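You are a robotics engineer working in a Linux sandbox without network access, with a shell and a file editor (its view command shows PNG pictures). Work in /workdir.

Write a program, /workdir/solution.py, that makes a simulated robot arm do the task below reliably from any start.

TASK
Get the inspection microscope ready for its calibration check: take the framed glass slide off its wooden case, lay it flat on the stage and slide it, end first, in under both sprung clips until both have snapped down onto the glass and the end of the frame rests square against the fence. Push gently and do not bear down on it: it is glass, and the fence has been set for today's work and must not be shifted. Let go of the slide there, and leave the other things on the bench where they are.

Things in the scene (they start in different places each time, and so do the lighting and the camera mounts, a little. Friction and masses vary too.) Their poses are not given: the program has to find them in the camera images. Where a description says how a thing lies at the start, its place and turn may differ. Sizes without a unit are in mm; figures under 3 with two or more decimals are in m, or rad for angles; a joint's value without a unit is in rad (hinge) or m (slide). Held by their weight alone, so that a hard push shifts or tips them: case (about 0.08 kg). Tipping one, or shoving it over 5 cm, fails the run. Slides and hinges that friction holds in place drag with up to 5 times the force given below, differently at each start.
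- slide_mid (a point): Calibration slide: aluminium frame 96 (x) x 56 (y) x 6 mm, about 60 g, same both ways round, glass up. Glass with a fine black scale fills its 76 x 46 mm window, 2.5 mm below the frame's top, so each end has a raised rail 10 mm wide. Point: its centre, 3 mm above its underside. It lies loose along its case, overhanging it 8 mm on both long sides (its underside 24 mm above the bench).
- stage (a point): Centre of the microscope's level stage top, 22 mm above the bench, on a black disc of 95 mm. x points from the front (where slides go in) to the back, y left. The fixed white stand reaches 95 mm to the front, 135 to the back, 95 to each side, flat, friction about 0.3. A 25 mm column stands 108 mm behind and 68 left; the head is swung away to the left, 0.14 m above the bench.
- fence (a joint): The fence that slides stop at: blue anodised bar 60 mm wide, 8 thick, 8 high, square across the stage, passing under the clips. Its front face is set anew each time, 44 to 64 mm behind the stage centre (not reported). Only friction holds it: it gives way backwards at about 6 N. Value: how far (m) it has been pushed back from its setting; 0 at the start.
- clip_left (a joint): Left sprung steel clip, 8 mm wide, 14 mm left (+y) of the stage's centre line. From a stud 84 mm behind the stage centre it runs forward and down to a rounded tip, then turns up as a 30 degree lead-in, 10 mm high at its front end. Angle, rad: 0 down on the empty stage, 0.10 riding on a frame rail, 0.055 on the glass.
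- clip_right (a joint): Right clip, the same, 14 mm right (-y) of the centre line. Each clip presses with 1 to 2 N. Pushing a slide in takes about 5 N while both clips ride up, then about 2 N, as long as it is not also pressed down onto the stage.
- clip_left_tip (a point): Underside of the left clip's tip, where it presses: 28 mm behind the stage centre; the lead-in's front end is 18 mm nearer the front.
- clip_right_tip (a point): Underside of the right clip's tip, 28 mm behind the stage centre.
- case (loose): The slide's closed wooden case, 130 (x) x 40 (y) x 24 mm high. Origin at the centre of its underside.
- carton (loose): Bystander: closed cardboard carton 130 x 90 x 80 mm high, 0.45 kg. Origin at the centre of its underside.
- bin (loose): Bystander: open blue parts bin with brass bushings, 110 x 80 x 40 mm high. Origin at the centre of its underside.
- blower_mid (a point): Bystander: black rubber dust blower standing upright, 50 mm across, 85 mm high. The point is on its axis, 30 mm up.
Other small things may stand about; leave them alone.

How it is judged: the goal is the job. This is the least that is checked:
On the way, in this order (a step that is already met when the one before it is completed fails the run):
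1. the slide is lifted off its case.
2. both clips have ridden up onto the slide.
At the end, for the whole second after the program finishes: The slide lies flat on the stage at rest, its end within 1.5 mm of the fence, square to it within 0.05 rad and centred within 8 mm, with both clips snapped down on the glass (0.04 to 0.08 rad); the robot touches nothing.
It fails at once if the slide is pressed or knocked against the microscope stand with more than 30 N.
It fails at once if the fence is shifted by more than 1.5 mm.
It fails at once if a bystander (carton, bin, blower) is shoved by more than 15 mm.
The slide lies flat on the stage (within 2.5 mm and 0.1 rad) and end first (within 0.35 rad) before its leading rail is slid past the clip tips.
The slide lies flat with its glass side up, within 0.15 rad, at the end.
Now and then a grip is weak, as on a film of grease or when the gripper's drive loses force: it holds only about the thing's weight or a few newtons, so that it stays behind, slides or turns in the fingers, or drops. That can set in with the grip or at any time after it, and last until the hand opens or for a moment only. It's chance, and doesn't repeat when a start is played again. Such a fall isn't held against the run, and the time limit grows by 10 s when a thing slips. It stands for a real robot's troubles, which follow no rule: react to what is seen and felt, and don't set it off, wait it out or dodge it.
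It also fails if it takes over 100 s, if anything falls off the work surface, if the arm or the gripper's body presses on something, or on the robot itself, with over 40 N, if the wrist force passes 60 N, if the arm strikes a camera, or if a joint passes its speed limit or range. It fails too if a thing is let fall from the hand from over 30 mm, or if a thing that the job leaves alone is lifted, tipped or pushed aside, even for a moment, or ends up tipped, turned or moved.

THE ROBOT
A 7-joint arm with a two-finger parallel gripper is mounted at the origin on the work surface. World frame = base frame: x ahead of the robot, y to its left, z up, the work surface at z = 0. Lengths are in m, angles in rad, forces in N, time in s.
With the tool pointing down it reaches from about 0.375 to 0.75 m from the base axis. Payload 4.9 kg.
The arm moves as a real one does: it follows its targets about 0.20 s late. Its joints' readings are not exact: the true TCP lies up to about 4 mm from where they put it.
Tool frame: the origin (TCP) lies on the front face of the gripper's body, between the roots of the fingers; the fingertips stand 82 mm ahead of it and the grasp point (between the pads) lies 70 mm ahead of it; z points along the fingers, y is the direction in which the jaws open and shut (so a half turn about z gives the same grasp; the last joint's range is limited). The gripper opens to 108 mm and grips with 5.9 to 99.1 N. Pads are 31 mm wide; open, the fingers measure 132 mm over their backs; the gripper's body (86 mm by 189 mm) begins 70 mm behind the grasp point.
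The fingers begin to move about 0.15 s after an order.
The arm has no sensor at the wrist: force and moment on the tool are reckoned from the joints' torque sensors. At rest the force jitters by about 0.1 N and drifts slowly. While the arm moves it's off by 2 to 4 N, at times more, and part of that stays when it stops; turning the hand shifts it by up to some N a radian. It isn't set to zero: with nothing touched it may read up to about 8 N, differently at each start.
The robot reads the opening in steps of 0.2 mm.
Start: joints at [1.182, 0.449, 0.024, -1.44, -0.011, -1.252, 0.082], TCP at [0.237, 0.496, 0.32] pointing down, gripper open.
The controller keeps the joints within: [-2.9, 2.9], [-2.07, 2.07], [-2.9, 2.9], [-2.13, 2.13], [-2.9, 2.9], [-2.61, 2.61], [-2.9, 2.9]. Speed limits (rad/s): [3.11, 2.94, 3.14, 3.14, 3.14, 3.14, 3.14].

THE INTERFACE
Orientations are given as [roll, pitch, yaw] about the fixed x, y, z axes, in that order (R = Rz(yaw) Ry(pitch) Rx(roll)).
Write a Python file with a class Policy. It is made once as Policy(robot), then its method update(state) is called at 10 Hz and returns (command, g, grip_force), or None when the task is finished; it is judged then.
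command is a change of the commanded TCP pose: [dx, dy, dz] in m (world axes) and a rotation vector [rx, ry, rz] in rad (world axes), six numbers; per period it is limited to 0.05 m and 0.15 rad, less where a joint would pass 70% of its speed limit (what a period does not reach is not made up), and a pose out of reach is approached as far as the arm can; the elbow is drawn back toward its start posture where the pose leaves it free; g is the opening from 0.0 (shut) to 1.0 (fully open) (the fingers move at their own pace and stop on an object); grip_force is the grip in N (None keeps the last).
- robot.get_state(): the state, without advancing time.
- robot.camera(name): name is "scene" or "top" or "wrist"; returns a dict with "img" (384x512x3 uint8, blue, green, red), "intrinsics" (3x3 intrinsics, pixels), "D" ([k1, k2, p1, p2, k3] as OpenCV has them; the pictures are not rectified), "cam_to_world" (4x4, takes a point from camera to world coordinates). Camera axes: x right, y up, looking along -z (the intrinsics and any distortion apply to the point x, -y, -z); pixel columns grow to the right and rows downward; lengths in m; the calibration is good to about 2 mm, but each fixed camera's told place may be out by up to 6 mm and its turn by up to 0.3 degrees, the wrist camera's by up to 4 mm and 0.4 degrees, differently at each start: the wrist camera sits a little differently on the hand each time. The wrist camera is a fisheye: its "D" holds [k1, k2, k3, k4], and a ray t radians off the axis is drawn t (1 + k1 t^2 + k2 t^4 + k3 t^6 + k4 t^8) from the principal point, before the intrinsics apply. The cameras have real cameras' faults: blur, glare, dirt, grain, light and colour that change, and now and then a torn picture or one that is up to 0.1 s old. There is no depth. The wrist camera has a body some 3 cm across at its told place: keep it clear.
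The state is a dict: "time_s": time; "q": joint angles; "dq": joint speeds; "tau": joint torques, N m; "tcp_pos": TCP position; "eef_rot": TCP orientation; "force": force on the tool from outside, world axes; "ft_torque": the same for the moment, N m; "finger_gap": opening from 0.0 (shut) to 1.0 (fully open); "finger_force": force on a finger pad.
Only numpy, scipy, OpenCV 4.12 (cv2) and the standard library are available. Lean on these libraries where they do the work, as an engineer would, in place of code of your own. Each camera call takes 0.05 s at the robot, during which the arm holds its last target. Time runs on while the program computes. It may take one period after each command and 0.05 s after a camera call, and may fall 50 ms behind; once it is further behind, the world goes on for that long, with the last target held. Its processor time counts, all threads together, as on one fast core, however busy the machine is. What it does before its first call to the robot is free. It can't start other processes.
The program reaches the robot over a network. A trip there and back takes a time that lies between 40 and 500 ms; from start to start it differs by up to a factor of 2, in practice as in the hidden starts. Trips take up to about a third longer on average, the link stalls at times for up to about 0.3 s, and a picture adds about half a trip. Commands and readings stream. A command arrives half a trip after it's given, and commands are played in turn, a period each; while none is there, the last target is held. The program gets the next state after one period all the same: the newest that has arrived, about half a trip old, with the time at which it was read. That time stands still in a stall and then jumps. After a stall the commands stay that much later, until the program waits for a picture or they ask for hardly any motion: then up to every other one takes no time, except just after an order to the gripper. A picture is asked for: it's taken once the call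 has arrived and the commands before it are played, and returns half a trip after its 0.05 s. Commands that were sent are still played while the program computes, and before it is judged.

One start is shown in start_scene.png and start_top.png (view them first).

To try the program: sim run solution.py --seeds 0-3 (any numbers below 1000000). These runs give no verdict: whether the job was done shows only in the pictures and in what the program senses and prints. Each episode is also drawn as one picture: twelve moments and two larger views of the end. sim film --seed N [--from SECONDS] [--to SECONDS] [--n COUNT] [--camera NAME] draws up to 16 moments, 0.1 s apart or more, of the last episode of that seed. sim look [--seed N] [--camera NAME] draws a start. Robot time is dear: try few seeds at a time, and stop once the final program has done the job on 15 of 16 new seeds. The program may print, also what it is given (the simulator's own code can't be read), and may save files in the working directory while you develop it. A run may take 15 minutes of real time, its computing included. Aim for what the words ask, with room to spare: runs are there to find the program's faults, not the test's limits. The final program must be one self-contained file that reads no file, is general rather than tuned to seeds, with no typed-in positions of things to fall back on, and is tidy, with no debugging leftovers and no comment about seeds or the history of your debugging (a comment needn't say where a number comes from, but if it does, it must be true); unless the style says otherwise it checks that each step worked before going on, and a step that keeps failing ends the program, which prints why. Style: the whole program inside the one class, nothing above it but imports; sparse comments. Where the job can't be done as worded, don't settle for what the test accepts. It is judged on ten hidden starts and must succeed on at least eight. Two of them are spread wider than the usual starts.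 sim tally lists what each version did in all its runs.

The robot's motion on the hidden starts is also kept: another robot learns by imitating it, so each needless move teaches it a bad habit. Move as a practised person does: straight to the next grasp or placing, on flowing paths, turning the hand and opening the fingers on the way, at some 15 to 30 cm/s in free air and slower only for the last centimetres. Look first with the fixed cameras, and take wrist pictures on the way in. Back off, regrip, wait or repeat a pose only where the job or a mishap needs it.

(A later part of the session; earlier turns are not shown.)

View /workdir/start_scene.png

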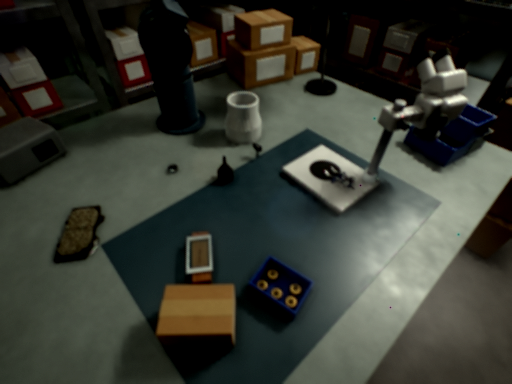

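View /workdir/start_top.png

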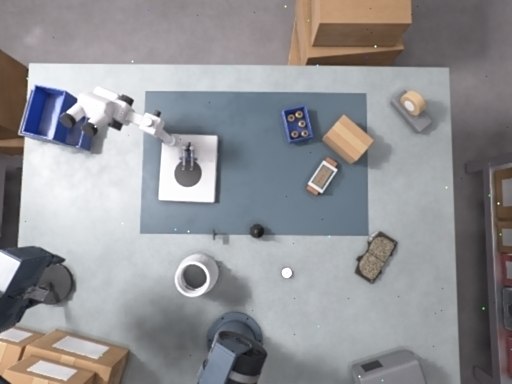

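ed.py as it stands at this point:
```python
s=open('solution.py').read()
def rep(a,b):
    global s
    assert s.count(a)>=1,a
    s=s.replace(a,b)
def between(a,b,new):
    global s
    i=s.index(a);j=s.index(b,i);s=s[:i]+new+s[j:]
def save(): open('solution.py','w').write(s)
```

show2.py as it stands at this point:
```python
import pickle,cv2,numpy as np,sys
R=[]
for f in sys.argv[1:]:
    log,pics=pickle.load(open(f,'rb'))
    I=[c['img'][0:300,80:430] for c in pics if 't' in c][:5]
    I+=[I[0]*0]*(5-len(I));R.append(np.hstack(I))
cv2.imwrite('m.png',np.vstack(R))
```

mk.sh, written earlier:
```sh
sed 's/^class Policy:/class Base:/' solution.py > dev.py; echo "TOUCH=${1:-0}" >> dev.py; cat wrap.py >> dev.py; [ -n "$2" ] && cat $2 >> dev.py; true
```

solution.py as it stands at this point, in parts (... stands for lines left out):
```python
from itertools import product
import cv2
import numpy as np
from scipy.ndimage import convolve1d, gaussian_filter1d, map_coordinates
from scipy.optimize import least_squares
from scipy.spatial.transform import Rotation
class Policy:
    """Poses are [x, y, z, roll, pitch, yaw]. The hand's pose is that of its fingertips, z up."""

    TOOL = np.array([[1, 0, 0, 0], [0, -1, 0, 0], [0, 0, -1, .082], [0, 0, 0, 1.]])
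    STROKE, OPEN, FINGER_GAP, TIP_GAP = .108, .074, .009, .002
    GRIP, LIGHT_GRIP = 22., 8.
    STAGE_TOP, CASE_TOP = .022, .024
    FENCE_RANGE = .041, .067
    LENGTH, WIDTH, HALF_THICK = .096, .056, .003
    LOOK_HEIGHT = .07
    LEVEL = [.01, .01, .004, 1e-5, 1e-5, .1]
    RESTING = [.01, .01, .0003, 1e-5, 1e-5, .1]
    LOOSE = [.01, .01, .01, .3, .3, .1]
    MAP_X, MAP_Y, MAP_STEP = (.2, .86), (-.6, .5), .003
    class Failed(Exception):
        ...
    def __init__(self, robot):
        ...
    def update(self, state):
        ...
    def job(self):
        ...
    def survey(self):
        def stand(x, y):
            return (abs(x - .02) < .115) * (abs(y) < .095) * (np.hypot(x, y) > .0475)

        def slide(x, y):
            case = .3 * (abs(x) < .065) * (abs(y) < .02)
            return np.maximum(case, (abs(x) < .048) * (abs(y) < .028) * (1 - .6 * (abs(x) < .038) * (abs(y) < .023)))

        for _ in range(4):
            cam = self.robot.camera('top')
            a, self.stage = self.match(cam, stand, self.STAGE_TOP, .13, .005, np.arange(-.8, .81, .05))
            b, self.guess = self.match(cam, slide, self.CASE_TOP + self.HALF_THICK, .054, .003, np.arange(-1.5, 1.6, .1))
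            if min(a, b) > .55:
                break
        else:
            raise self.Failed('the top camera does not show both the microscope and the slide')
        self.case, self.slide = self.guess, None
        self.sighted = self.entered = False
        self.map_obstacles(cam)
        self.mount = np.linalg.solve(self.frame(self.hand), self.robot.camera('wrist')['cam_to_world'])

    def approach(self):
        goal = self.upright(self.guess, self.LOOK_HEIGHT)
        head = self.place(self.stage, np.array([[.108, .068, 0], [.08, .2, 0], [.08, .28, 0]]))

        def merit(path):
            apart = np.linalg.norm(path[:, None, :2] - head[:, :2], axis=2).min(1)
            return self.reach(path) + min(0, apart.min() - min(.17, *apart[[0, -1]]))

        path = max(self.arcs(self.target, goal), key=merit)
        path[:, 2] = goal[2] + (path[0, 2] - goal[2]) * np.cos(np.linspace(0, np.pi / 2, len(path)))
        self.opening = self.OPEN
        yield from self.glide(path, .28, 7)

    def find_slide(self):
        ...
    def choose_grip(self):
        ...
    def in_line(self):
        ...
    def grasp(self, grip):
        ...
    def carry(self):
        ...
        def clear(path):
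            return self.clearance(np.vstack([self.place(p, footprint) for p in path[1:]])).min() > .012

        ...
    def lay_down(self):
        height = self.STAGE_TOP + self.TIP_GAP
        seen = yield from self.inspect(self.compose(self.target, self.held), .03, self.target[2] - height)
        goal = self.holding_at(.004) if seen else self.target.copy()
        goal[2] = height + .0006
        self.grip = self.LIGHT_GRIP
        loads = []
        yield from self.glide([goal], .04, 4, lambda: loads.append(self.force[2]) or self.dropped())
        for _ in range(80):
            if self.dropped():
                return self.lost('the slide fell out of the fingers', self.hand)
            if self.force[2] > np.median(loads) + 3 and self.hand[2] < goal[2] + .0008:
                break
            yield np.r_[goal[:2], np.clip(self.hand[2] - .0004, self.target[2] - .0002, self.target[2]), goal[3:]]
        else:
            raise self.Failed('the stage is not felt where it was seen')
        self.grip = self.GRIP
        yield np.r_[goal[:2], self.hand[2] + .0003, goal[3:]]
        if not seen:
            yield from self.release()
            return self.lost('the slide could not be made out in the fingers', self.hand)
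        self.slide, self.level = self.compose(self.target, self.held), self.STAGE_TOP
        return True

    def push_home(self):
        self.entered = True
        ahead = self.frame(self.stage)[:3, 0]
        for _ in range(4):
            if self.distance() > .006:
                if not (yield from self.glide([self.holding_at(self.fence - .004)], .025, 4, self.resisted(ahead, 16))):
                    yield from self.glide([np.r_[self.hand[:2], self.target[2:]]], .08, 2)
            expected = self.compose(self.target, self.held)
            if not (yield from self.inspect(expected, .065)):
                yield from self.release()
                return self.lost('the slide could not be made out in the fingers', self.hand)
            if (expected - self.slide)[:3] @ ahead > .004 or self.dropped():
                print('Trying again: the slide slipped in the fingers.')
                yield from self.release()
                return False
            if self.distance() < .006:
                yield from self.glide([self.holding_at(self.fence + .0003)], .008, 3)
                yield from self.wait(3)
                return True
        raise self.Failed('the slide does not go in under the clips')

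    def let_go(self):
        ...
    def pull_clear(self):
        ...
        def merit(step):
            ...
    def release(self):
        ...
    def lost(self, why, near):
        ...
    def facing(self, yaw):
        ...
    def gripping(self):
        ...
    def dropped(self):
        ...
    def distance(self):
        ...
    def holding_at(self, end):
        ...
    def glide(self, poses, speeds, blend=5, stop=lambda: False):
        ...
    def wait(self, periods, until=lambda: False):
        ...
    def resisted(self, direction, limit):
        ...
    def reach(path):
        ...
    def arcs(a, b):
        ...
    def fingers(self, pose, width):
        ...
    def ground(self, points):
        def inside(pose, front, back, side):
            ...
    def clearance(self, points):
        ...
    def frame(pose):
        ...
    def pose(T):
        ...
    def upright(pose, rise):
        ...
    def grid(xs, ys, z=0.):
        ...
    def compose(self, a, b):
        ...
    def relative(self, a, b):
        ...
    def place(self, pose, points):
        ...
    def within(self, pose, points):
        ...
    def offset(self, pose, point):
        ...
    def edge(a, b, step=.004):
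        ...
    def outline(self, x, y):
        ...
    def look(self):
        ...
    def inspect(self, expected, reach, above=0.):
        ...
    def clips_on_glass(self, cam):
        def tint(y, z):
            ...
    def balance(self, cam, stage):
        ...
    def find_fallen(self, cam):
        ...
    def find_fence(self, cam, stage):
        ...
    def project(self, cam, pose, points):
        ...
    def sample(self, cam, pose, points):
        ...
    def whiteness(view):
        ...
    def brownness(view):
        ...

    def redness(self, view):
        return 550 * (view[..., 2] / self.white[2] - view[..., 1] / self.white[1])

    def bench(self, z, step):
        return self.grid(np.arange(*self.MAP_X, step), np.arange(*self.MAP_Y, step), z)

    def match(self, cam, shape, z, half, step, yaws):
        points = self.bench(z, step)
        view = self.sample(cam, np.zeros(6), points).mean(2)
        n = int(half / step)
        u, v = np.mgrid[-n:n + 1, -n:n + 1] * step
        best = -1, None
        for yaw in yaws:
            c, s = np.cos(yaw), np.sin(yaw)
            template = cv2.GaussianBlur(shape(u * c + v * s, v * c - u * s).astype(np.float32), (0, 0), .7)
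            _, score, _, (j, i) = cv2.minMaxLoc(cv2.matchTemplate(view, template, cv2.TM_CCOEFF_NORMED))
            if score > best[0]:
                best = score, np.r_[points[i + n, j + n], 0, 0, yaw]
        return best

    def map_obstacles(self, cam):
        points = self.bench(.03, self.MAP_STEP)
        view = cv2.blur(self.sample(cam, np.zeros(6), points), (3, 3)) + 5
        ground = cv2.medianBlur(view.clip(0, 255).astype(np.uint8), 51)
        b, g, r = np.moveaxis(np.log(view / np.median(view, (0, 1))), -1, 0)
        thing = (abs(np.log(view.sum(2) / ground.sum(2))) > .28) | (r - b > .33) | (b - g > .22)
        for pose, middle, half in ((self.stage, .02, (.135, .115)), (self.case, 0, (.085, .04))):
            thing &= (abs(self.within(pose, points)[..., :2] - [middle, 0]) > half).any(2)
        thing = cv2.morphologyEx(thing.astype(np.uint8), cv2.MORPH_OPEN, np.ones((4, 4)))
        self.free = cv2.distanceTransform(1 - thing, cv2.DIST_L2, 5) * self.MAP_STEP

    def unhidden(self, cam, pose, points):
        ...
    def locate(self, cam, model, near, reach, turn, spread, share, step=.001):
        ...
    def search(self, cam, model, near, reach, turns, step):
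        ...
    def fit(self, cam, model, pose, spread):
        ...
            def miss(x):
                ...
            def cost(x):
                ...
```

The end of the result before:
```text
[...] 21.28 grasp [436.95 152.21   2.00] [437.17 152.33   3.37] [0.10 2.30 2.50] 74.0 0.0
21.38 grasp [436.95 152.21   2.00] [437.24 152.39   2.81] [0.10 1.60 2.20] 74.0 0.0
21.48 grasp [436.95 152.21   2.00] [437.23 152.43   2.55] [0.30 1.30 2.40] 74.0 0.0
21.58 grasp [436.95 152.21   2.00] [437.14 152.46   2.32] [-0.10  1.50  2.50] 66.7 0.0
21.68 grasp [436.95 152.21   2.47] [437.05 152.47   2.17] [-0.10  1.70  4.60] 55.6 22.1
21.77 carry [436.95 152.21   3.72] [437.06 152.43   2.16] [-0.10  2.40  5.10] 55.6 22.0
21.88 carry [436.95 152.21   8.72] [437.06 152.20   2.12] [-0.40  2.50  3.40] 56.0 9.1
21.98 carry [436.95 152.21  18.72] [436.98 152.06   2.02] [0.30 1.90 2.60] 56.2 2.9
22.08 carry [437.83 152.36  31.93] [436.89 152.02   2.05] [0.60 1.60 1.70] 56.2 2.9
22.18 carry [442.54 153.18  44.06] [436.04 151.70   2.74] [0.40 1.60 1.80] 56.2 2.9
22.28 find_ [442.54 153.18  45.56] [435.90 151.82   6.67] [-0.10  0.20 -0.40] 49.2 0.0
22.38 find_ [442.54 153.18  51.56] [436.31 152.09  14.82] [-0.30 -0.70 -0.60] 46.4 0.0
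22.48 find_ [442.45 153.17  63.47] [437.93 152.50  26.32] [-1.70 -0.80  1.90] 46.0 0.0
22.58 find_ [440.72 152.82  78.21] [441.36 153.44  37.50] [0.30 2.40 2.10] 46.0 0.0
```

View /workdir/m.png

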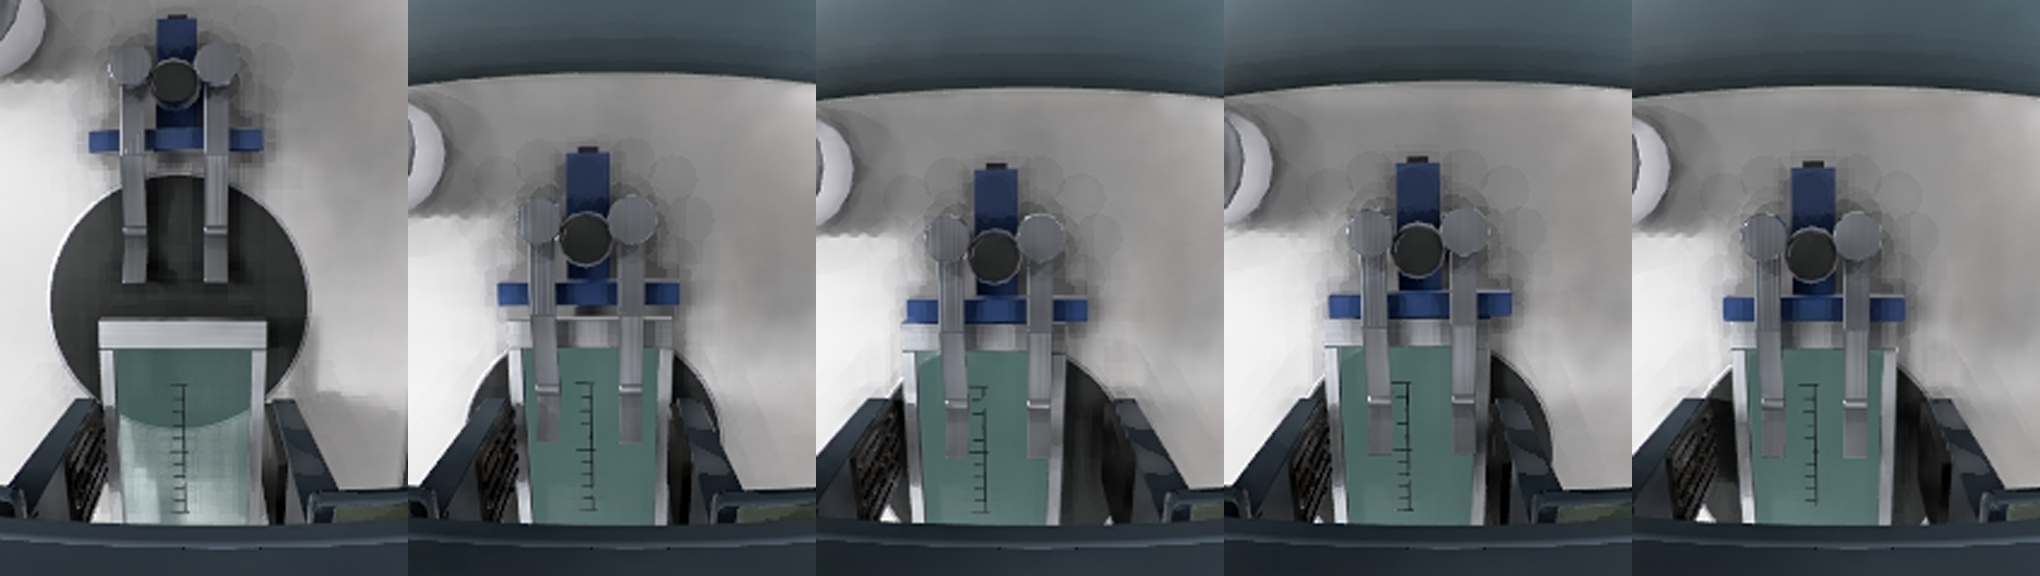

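```bash
cd /workdir; mv d/* old/; python3 - <<'E'
from ed import *
rep('''        self.slide, self.level = self.compose(self.target, self.held), self.STAGE_TOP
''','''        self.slide, self.level = self.upright(self.compose(self.target, self.held), 0), self.STAGE_TOP
        if self.hand[2] > height + .001:
            print('Trying again: the slide has sagged in the fingers.')
            yield from self.release()
            return False
''')
save()
E
mkdir -p looks; for s in $(seq 100 147); do f=$(sim look --seed $s --camera top | awk '{print $2}'); mv $f looks/$s.png; done
cat > t2.py <<'E'
import pickle,cv2,numpy as np,solution,glob
base=pickle.load(open(sorted(glob.glob('top/*'))[0],'rb'))['top']
class Rb:
    def camera(s,n): return s.c
r=Rb();O=[];S=[]
for f in sorted(glob.glob('looks/*')):
    r.c=dict(base,img=cv2.imread(f));P=solution.Policy(r);P.hand=np.zeros(6);m=P.match;sc=[]
    def mm(*a):
        x=m(*a);sc.append(x[0]);return x
    P.match=mm;P.survey();S.append(sc)
    pts=P.bench(.03,.003);v=P.sample(r.c,np.zeros(6),pts).astype(np.uint8);v[P.free==0,2]=255
    px=lambda p:((p[:,[1,0]]-[-.6,.2])/.003).astype(np.int32)
    cv2.polylines(v,[px(P.place(P.guess,np.array([[1,1,0],[1,-1,0],[-1,-1,0],[-1,1,0]])*[.048,.028,0]))],True,(0,255,0))
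    cv2.polylines(v,[px(P.place(P.stage,np.array([[.135,.095,0],[.135,-.095,0],[-.095,-.095,0],[-.095,.095,0]])))],True,(0,255,255))
    P.shift=np.zeros(6);P.target=P.upright(P.guess,0);P.held=np.zeros(6)
    def gl(p,*a,**k):
        cv2.polylines(v,[px(np.array(p))],False,(255,255,0) if p[0][2]<.1 else (255,0,255),2);return True
        yield
    P.glide=gl;list(P.carry())
    O.append(v[::-1,::-1][:200,50:330])
print(np.min(S,0),np.median(S,0))
cv2.imwrite('m.png',np.vstack([np.hstack(O[i:i+6]) for i in range(0,48,6)]))
E
python3 t2.py
```

View /workdir/m.png

```text
[0.67803246 0.73507345] [0.84710926 0.89367381]
```

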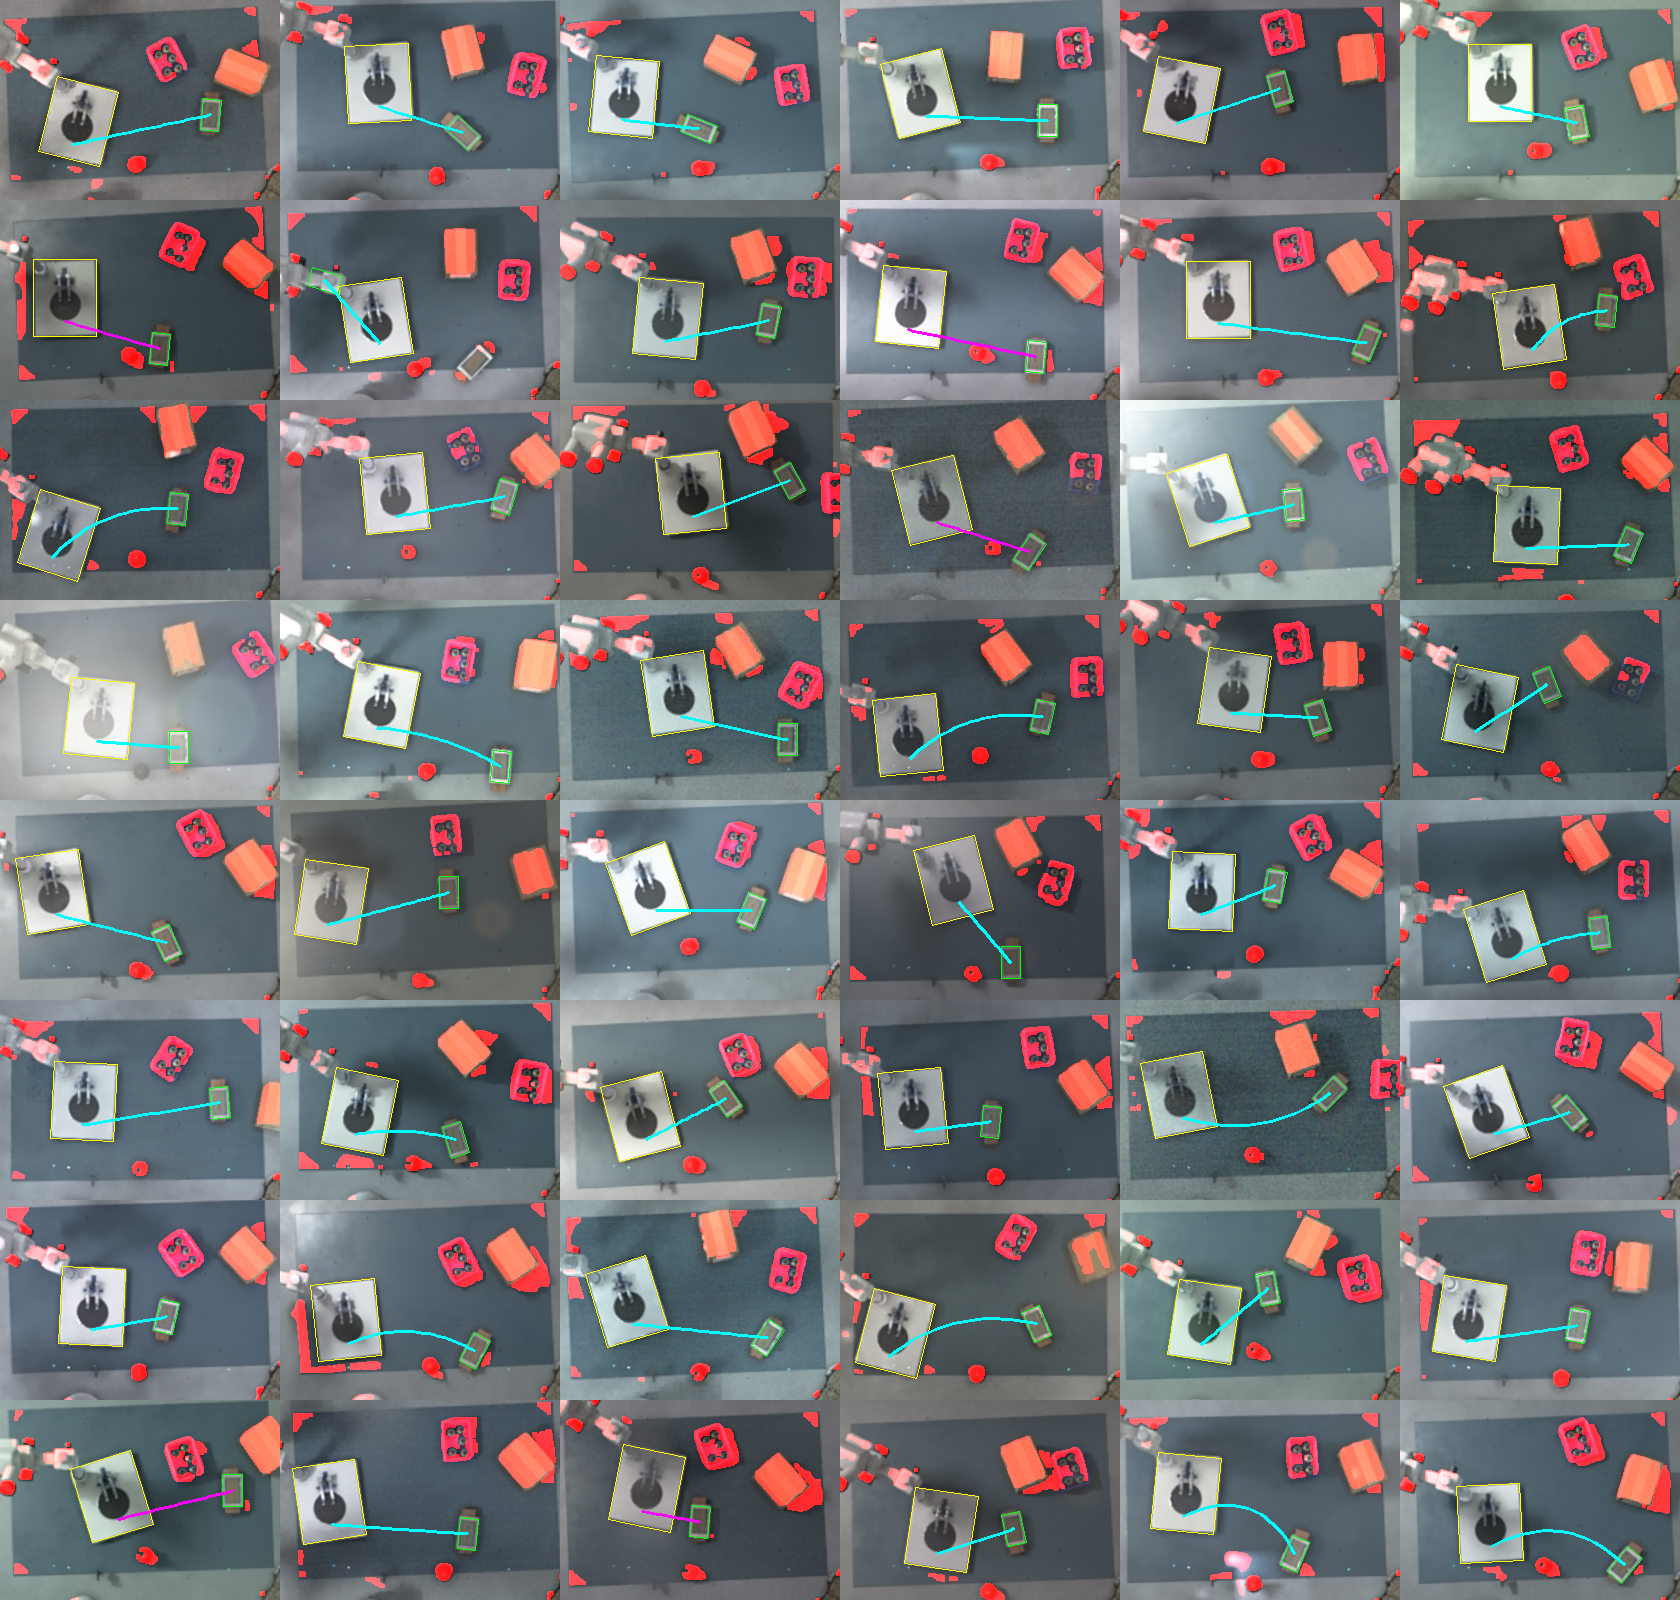

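```bash
cd /workdir; python3 - <<'E'
import pickle,glob,numpy as np
A=[];b=[]
for f in glob.glob('old/*'):
    for l in pickle.load(open(f,'rb'))[0][::3]:
        p=l['tcp_pos'];r=np.hypot(*p[:2]);A.append([r*r+p[2]**2,p[2],r,1]);b.append(np.cos(l['q'][3]))
A=np.array(A);x=np.linalg.lstsq(A,b,rcond=None)[0];print(x,np.std(A@x-b),A[:,2].min(),np.arccos(min(b)))
for z in(.085,.105,.14,.18,.25,.3):
    print(z,np.roots([x[0],x[2],x[0]*z*z+x[1]*z+x[3]-np.cos(2.13)]).max())
from ed import *
rep('''            return (abs(x - .02) < .115) * (abs(y) < .095) * (np.hypot(x, y) > .0475)
''','''            return [(abs(x - .02) < .115) * (abs(y) < .095) * (np.hypot(x, y) > .0475)]
''')
between("            case = .3 *","        for _ in range(4):\n            cam = self.robot.camera('top')",'''            case, frame = (abs(x) < .065) * (abs(y) < .02), (abs(x) < .048) * (abs(y) < .028)
            window = (abs(x) < .038) * (abs(y) < .023)
            return [np.maximum(.3 * case, frame - .6 * window), case * (1 - .7 * frame + .2 * window)]

''')
between("    def match(","    def map_obstacles",'''    def likeness(self, view, shape, half, step, yaw=0.):
        """Correlation at every place with a shape's brightness and, if it gives one, its brownness."""
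        n = int(half / step)
        u, v = np.mgrid[-n:n + 1, -n:n + 1] * step
        c, s = np.cos(yaw), np.sin(yaw)
        scores = [cv2.matchTemplate(image, cv2.GaussianBlur(template.astype(np.float32), (0, 0), .7), cv2.TM_CCOEFF_NORMED)
                  for image, template in zip((view.mean(2), self.brownness(view)), shape(u * c + v * s, v * c - u * s))]
        return np.pad(np.mean(scores, 0), n)

    def match(self, cam, shape, z, half, step, yaws):
        points = self.bench(z, step)
        view = self.sample(cam, np.zeros(6), points)
        scores = np.array([self.likeness(view, shape, half, step, yaw) for yaw in yaws])
        k, i, j = np.unravel_index(scores.argmax(), scores.shape)
        return scores.max(), np.r_[points[i, j], 0, 0, yaws[k]]

''')
rep(".054, .003, np.arange(-1.5",".06, .003, np.arange(-1.5")
rep("        for pose, middle, half in",'''        bulb = self.likeness(view, lambda x, y: [np.hypot(x, y) > .025], .036, self.MAP_STEP) > .7
        thing |= cv2.distanceTransform(np.uint8(~bulb), cv2.DIST_L2, 5) * self.MAP_STEP < .02
        for pose, middle, half in''')
rep("cv2.MORPH_OPEN, np.ones((4, 4))","cv2.MORPH_OPEN, np.ones((5, 5))")
rep('''            return self.clearance(np.vstack([self.place(p, footprint) for p in path[1:]])).min() > .012
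''','''            return (self.clearance(np.vstack([self.place(p, footprint) for p in path[1:]])).min() > .012
                    and np.linalg.norm(self.within(self.stage, path[:, :3])[:, :2] - self.COLUMN, axis=1).min() > .145)
''')
rep("np.array([[.108, .068, 0], [.08","np.array([[*self.COLUMN, 0], [.08")
rep("    FENCE_RANGE =","    COLUMN = .108, .068\n    FENCE_RANGE =")
save()
E
python3 t2.py
```

View /workdir/m.png

```text
[ 2.38204933  0.14508194  0.40684075 -1.08137089] 0.024992618412786344 0.3875807634144341 2.041653112563812
0.085 0.390149958121192
0.105 0.38484419824760413
0.14 0.3733186711944344
0.18 0.3563991294446499
0.25 0.3156271794351824
0.3 0.2755394096506352
[0.67803246 0.70250523] [0.84710926 0.87958497]
```

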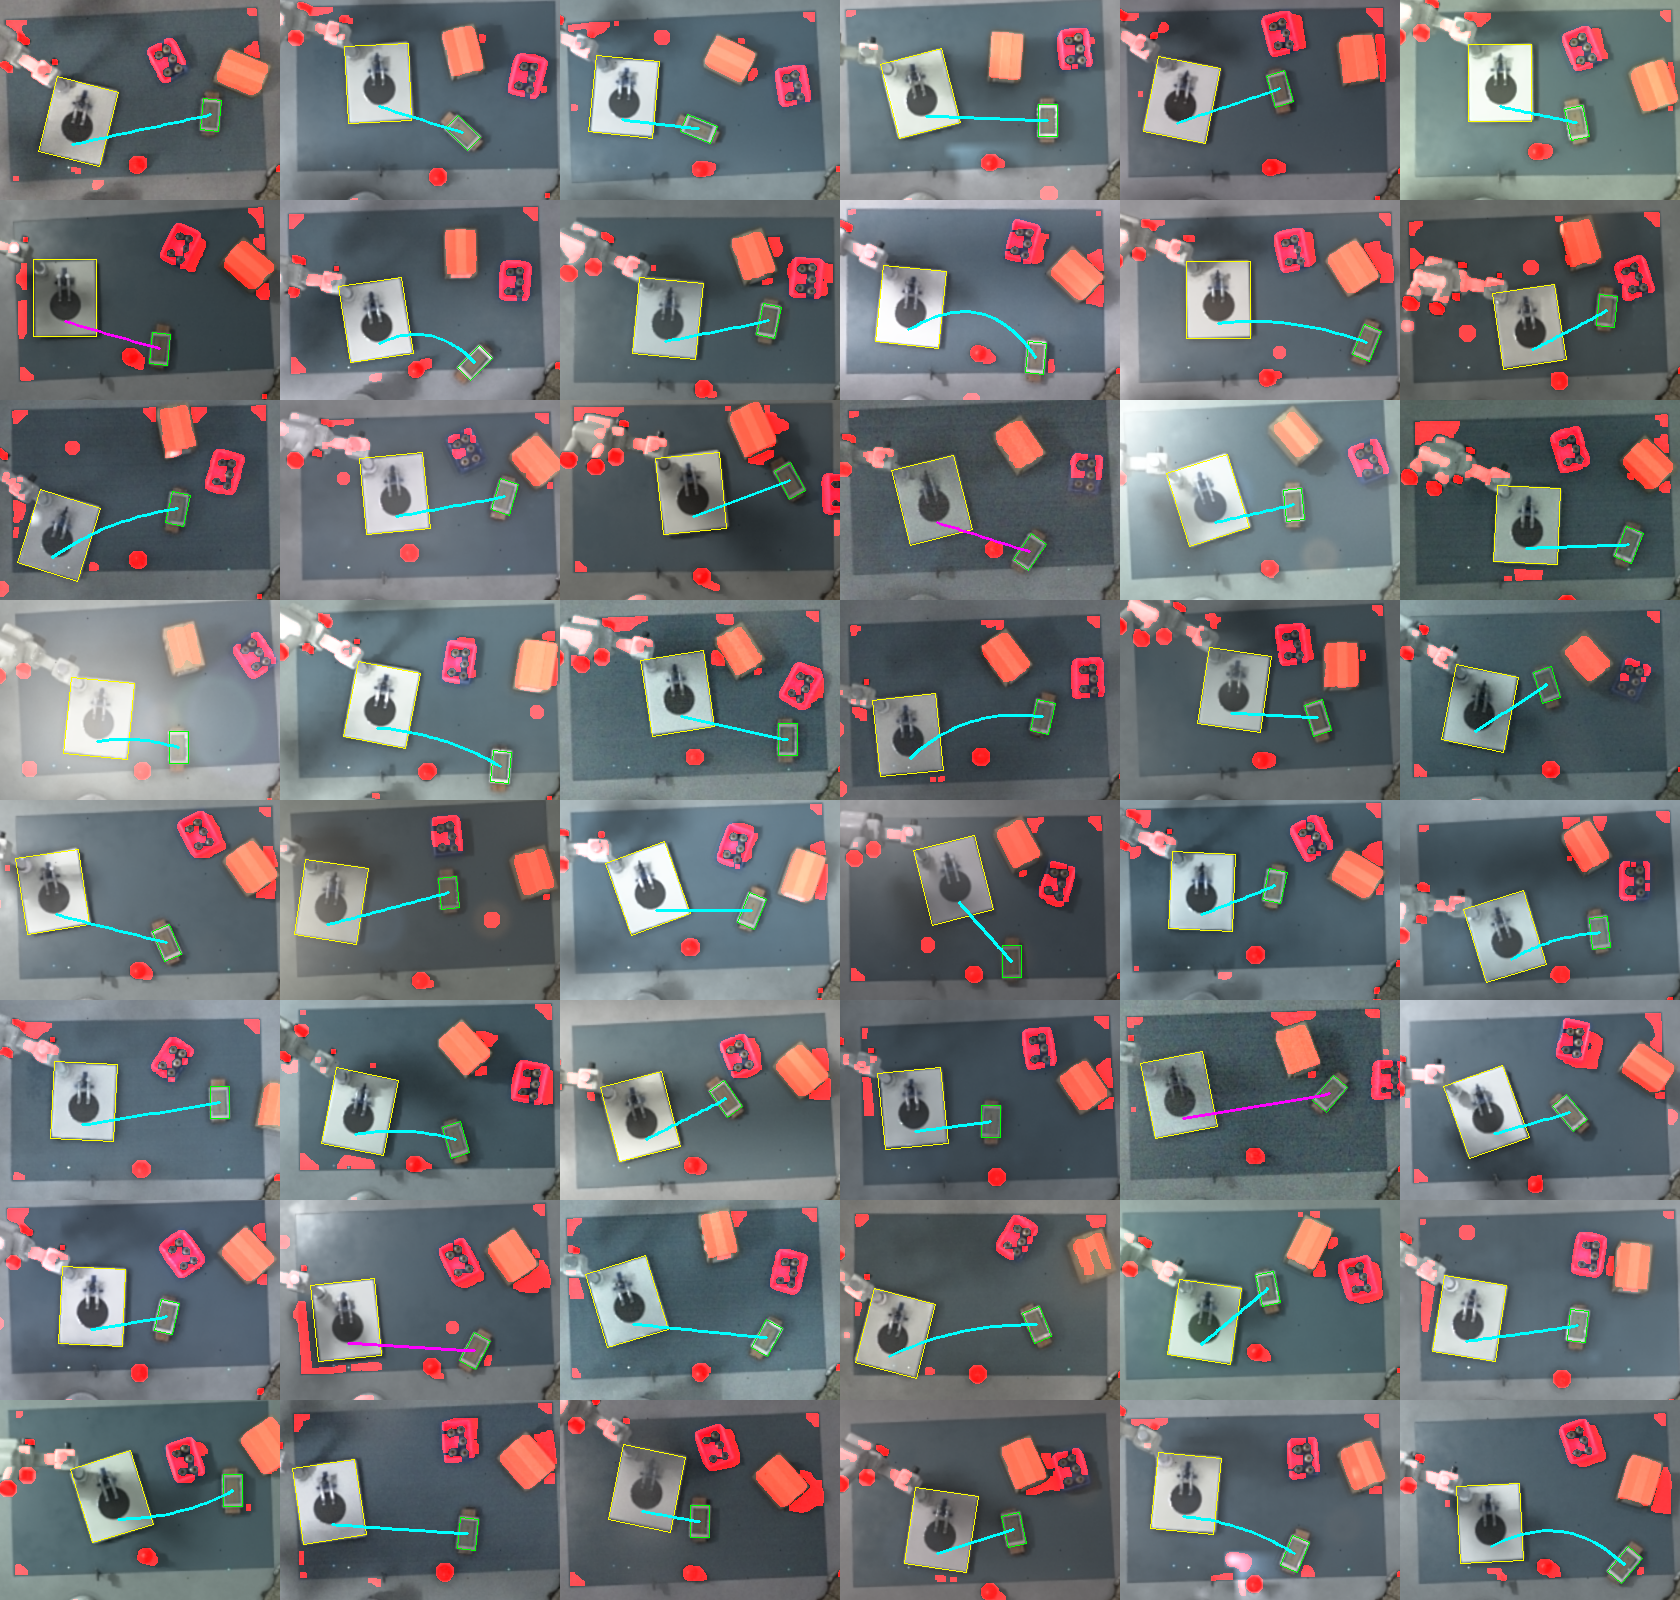

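```bash
cd /workdir; python3 - <<'E'
from ed import *
rep("self.MAP_STEP) > .7\n","self.MAP_STEP) > .7\n        bulb &= (ground - cv2.blur(view, (7, 7))).mean(2) > 8\n")
save()
E
sh mk.sh 0; sim run dev.py --seeds 102,107,112,121,118,106 | grep -v drawn;  python3 show2.py d/*; python3 - <<'E'
import pickle,glob,numpy as np
for f in sorted(glob.glob('d/*')):
    L=pickle.load(open(f,'rb'))[0];k=np.argmax([abs(l['q'][3]) for l in L]);l=L[k];print(f,l['q'].round(2),np.hypot(*l['tcp_pos'][:2]).round(3),l['tcp_pos'][2].round(3),l['phase'])
E
```

View /workdir/m.png

```text
seed 102: ran (17.9 s, 0.41 s of it while the program computed)
  peaks (forces smoothed over 0.04 s; joint_speed as a share of its limit): {'wrist_N': 8.47, 'joint_speed': 0.35}
  printed:
      3.8 find_slide [ 500.24  -66.24   24.16   -0.     -0.   1142.53] hand z 99.30
      8.3 lay_down fence 57.8 gap 61.03 held [-1.12  0.25 -3.84 -0.54  1.04  2.37] rel [-51.23   2.13  18.01  -0.    -0.    29.24] stage z 18.7
      10.7 lay_down [ 546.66  162.25   20.64    0.      0.   -123.06] hand z 24.16
      13.2 push_home fence 57.6 gap 4.07 held [-0.83  0.23 -2.95  0.11 -0.03  5.27] rel [ 5.53 -0.29  3.   -0.   -0.    1.52] stage z 18.5
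      15.0 let_go fence 57.6 gap 0.43 held [-2.36 -0.11 -3.21 -0.18  1.41 18.04] rel [ 9.17 -0.28  3.01 -0.   -0.   12.84] stage z 18.3
    Done: the slide is 0.4 mm from the fence, -0.3 mm off centre, 0.013 rad askew.
    d/20006_31367.pkl
seed 107: ran (18.53 s, 0.33 s of it while the program computed)
  peaks (forces smoothed over 0.04 s; joint_speed as a share of its limit): {'wrist_N': 7.01, 'joint_speed': 0.22}
  printed:
      4.3 find_slide [ 374.73 -235.08   25.79    0.     -0.   -803.02] hand z 97.84
      8.7 lay_down fence 53.9 gap 55.36 held [-0.22 -1.01  0.47  0.45 -0.37  2.83] rel [-49.46 -10.7   18.02  -0.     0.    11.83] stage z 22.0
      11.7 lay_down [448.55  54.01  24.57   0.     0.   140.2 ] hand z 23.78
      14.1 push_home fence 53.6 gap 4.54 held [-0.42 -0.93 -0.14  0.06 -0.    0.13] rel [ 1.06 -0.04  3.05 -0.    0.   -4.53] stage z 20.9
      15.9 let_go fence 53.2 gap -0.05 held [-1.66 -0.78 -0.6   0.22  1.19 -1.71] rel [ 5.25 -0.    3.06 -0.    0.   -1.02] stage z 20.7
    Done: the slide is -0.0 mm from the fence, -0.0 mm off centre, -0.001 rad askew.
    d/20002_31369.pkl
seed 112: ran (18.59 s, 0.29 s of it while the program computed)
  peaks (forces smoothed over 0.04 s; joint_speed as a share of its limit): {'wrist_N': 12.41, 'joint_speed': 0.2}
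  printed:
      4.1 find_slide [ 539.   -173.19   28.33    0.     -0.   -145.75] hand z 98.67
      8.9 lay_down fence 45.7 gap 44.56 held [-0.49 -2.51  2.19  0.49  0.11  6.42] rel [-46.86  -3.06  18.03  -0.    -0.    -5.19] stage z 23.7
      11.8 lay_down [ 403.2   200.34   26.47    0.      0.   -289.67] hand z 23.95
      13.9 push_home fence 45.6 gap 4.80 held [-0.44 -2.44  2.08  0.37 -0.34  5.03] rel [-7.2   0.04  3.04 -0.   -0.   -2.05] stage z 23.2
      15.8 let_go fence 45.3 gap -0.13 held [-1.55 -2.37  1.77  0.11  0.92  4.37] rel [-2.57  0.03  3.03 -0.   -0.   -1.11] stage z 23.0
    Done: the slide is -0.1 mm from the fence, 0.0 mm off centre, -0.001 rad askew.
    d/20002_31368.pkl
seed 121: ran (23.72 s, 0.4 s of it while the program computed)
  peaks (forces smoothed over 0.04 s; joint_speed as a share of its limit): {'wrist_N': 8.87, 'joint_speed': 0.21}
  printed:
      4.5 find_slide [ 544.54 -255.     29.28    0.     -0.   -256.65] hand z 98.72
      9.6 lay_down fence 55.9 gap 58.87 held [-0.53 -2.62  2.96  0.35 -0.24  6.06] rel [-50.97  -3.85  18.03  -0.    -0.   -42.36] stage z 24.5
      15.4 lay_down [443.3  148.68  24.98   0.     0.    47.32] hand z 21.70
      17.9 push_home fence 55.7 gap 8.11 held [-4.02 -2.65  4.79  0.08  0.    4.64] rel [-0.41 -0.25  3.03 -0.    0.   -1.18] stage z 23.7
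      19.0 push_home fence 55.5 gap 4.04 held [-4.04 -2.65  4.72  0.07  0.04  4.9 ] rel [ 3.46 -0.09  3.03 -0.    0.    0.28] stage z 23.7
      20.9 let_go fence 55.6 gap 0.35 held [-5.34 -2.82  4.38 -0.04  1.28  9.74] rel [ 7.25 -0.24  3.05 -0.    0.    5.65] stage z 23.6
    Done: the slide is 0.3 mm from the fence, -0.2 mm off centre, 0.006 rad askew.
    d/20010_31371.pkl
seed 118: ran (19.08 s, 0.4 s of it while the program computed)
  peaks (forces smoothed over 0.04 s; joint_speed as a share of its limit): {'wrist_N': 6.82, 'joint_speed': 0.22}
  printed:
      4.1 find_slide [ 418.22 -145.76   27.13    0.      0.    -42.98] hand z 99.59
      8.5 lay_down fence 55.0 gap 57.03 held [-0.24  1.11 -0.   -0.    0.15 -3.22] rel [-50.03  -0.75  18.01   0.    -0.   -24.3 ] stage z 21.5
      11.3 lay_down [ 457.47   98.41   24.12    0.      0.   -179.6 ] hand z 23.80
      13.8 push_home fence 54.4 gap 4.67 held [-0.4   1.25  0.11  0.14 -0.08 -7.44] rel [ 1.73 -0.64  3.04  0.   -0.   -4.8 ] stage z 21.1
      16.2 let_go fence 54.5 gap 0.22 held [ -0.96   1.34  -0.1    0.05   0.26 -10.78] rel [ 6.28  0.05  3.05  0.   -0.   -3.96] stage z 21.0
    Done: the slide is 0.2 mm from the fence, 0.0 mm off centre, -0.004 rad askew.
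    d/20028_32523.pkl
seed 106: ran (18.22 s, 0.11 s of it while the program computed)
  peaks (forces smoothed over 0.04 s; joint_speed as a share of its limit): {'wrist_N': 5.74, 'joint_speed': 0.2}
  printed:
      3.7 find_slide [ 432.82 -106.14   28.93    0.     -0.   -141.36] hand z 100.57
      9.0 lay_down fence 63.5 gap 61.10 held [-1.38 -0.25  2.   -0.03  0.46 -2.59] rel [-45.6    0.78  18.04  -0.    -0.   -25.87] stage z 24.1
      11.0 lay_down [535.28 176.29  26.28   0.     0.   -26.93] hand z 23.95
      13.8 push_home fence 63.0 gap 3.56 held [-0.59 -0.39  2.37  0.08  0.06 -0.95] rel [11.44 -0.55  3.04 -0.   -0.    1.95] stage z 23.6
      15.6 let_go fence 62.9 gap 0.28 held [-2.11 -0.53  2.2  -0.21  1.59 -0.43] rel [14.62 -0.09  3.02 -0.   -0.    0.29] stage z 23.7
    Done: the slide is 0.3 mm from the fence, -0.1 mm off centre, 0.000 rad askew.
    d/20029_32526.pkl
6 run
d/20002_31368.pkl [ 0.65  0.6  -0.13 -1.94  0.13 -0.61  0.73] 0.452 0.106 push_home
d/20002_31369.pkl [ 0.22  0.54 -0.04 -1.98  0.04 -0.62  0.  ] 0.447 0.121 lay_down
d/20006_31367.pkl [ 0.56  0.33 -0.2  -1.85  0.08 -0.96 -0.78] 0.429 0.254 approach
d/20010_31371.pkl [ 0.46  0.56 -0.06 -1.93  0.05 -0.65  0.36] 0.461 0.121 lay_down
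d/20028_32523.pkl [-0.07  0.62 -0.24 -1.93  0.24 -0.62 -0.43] 0.443 0.109 carry
d/20029_32526.pkl [ 0.01  0.62 -0.22 -1.93  0.22 -0.62 -0.21] 0.446 0.108 carry
```

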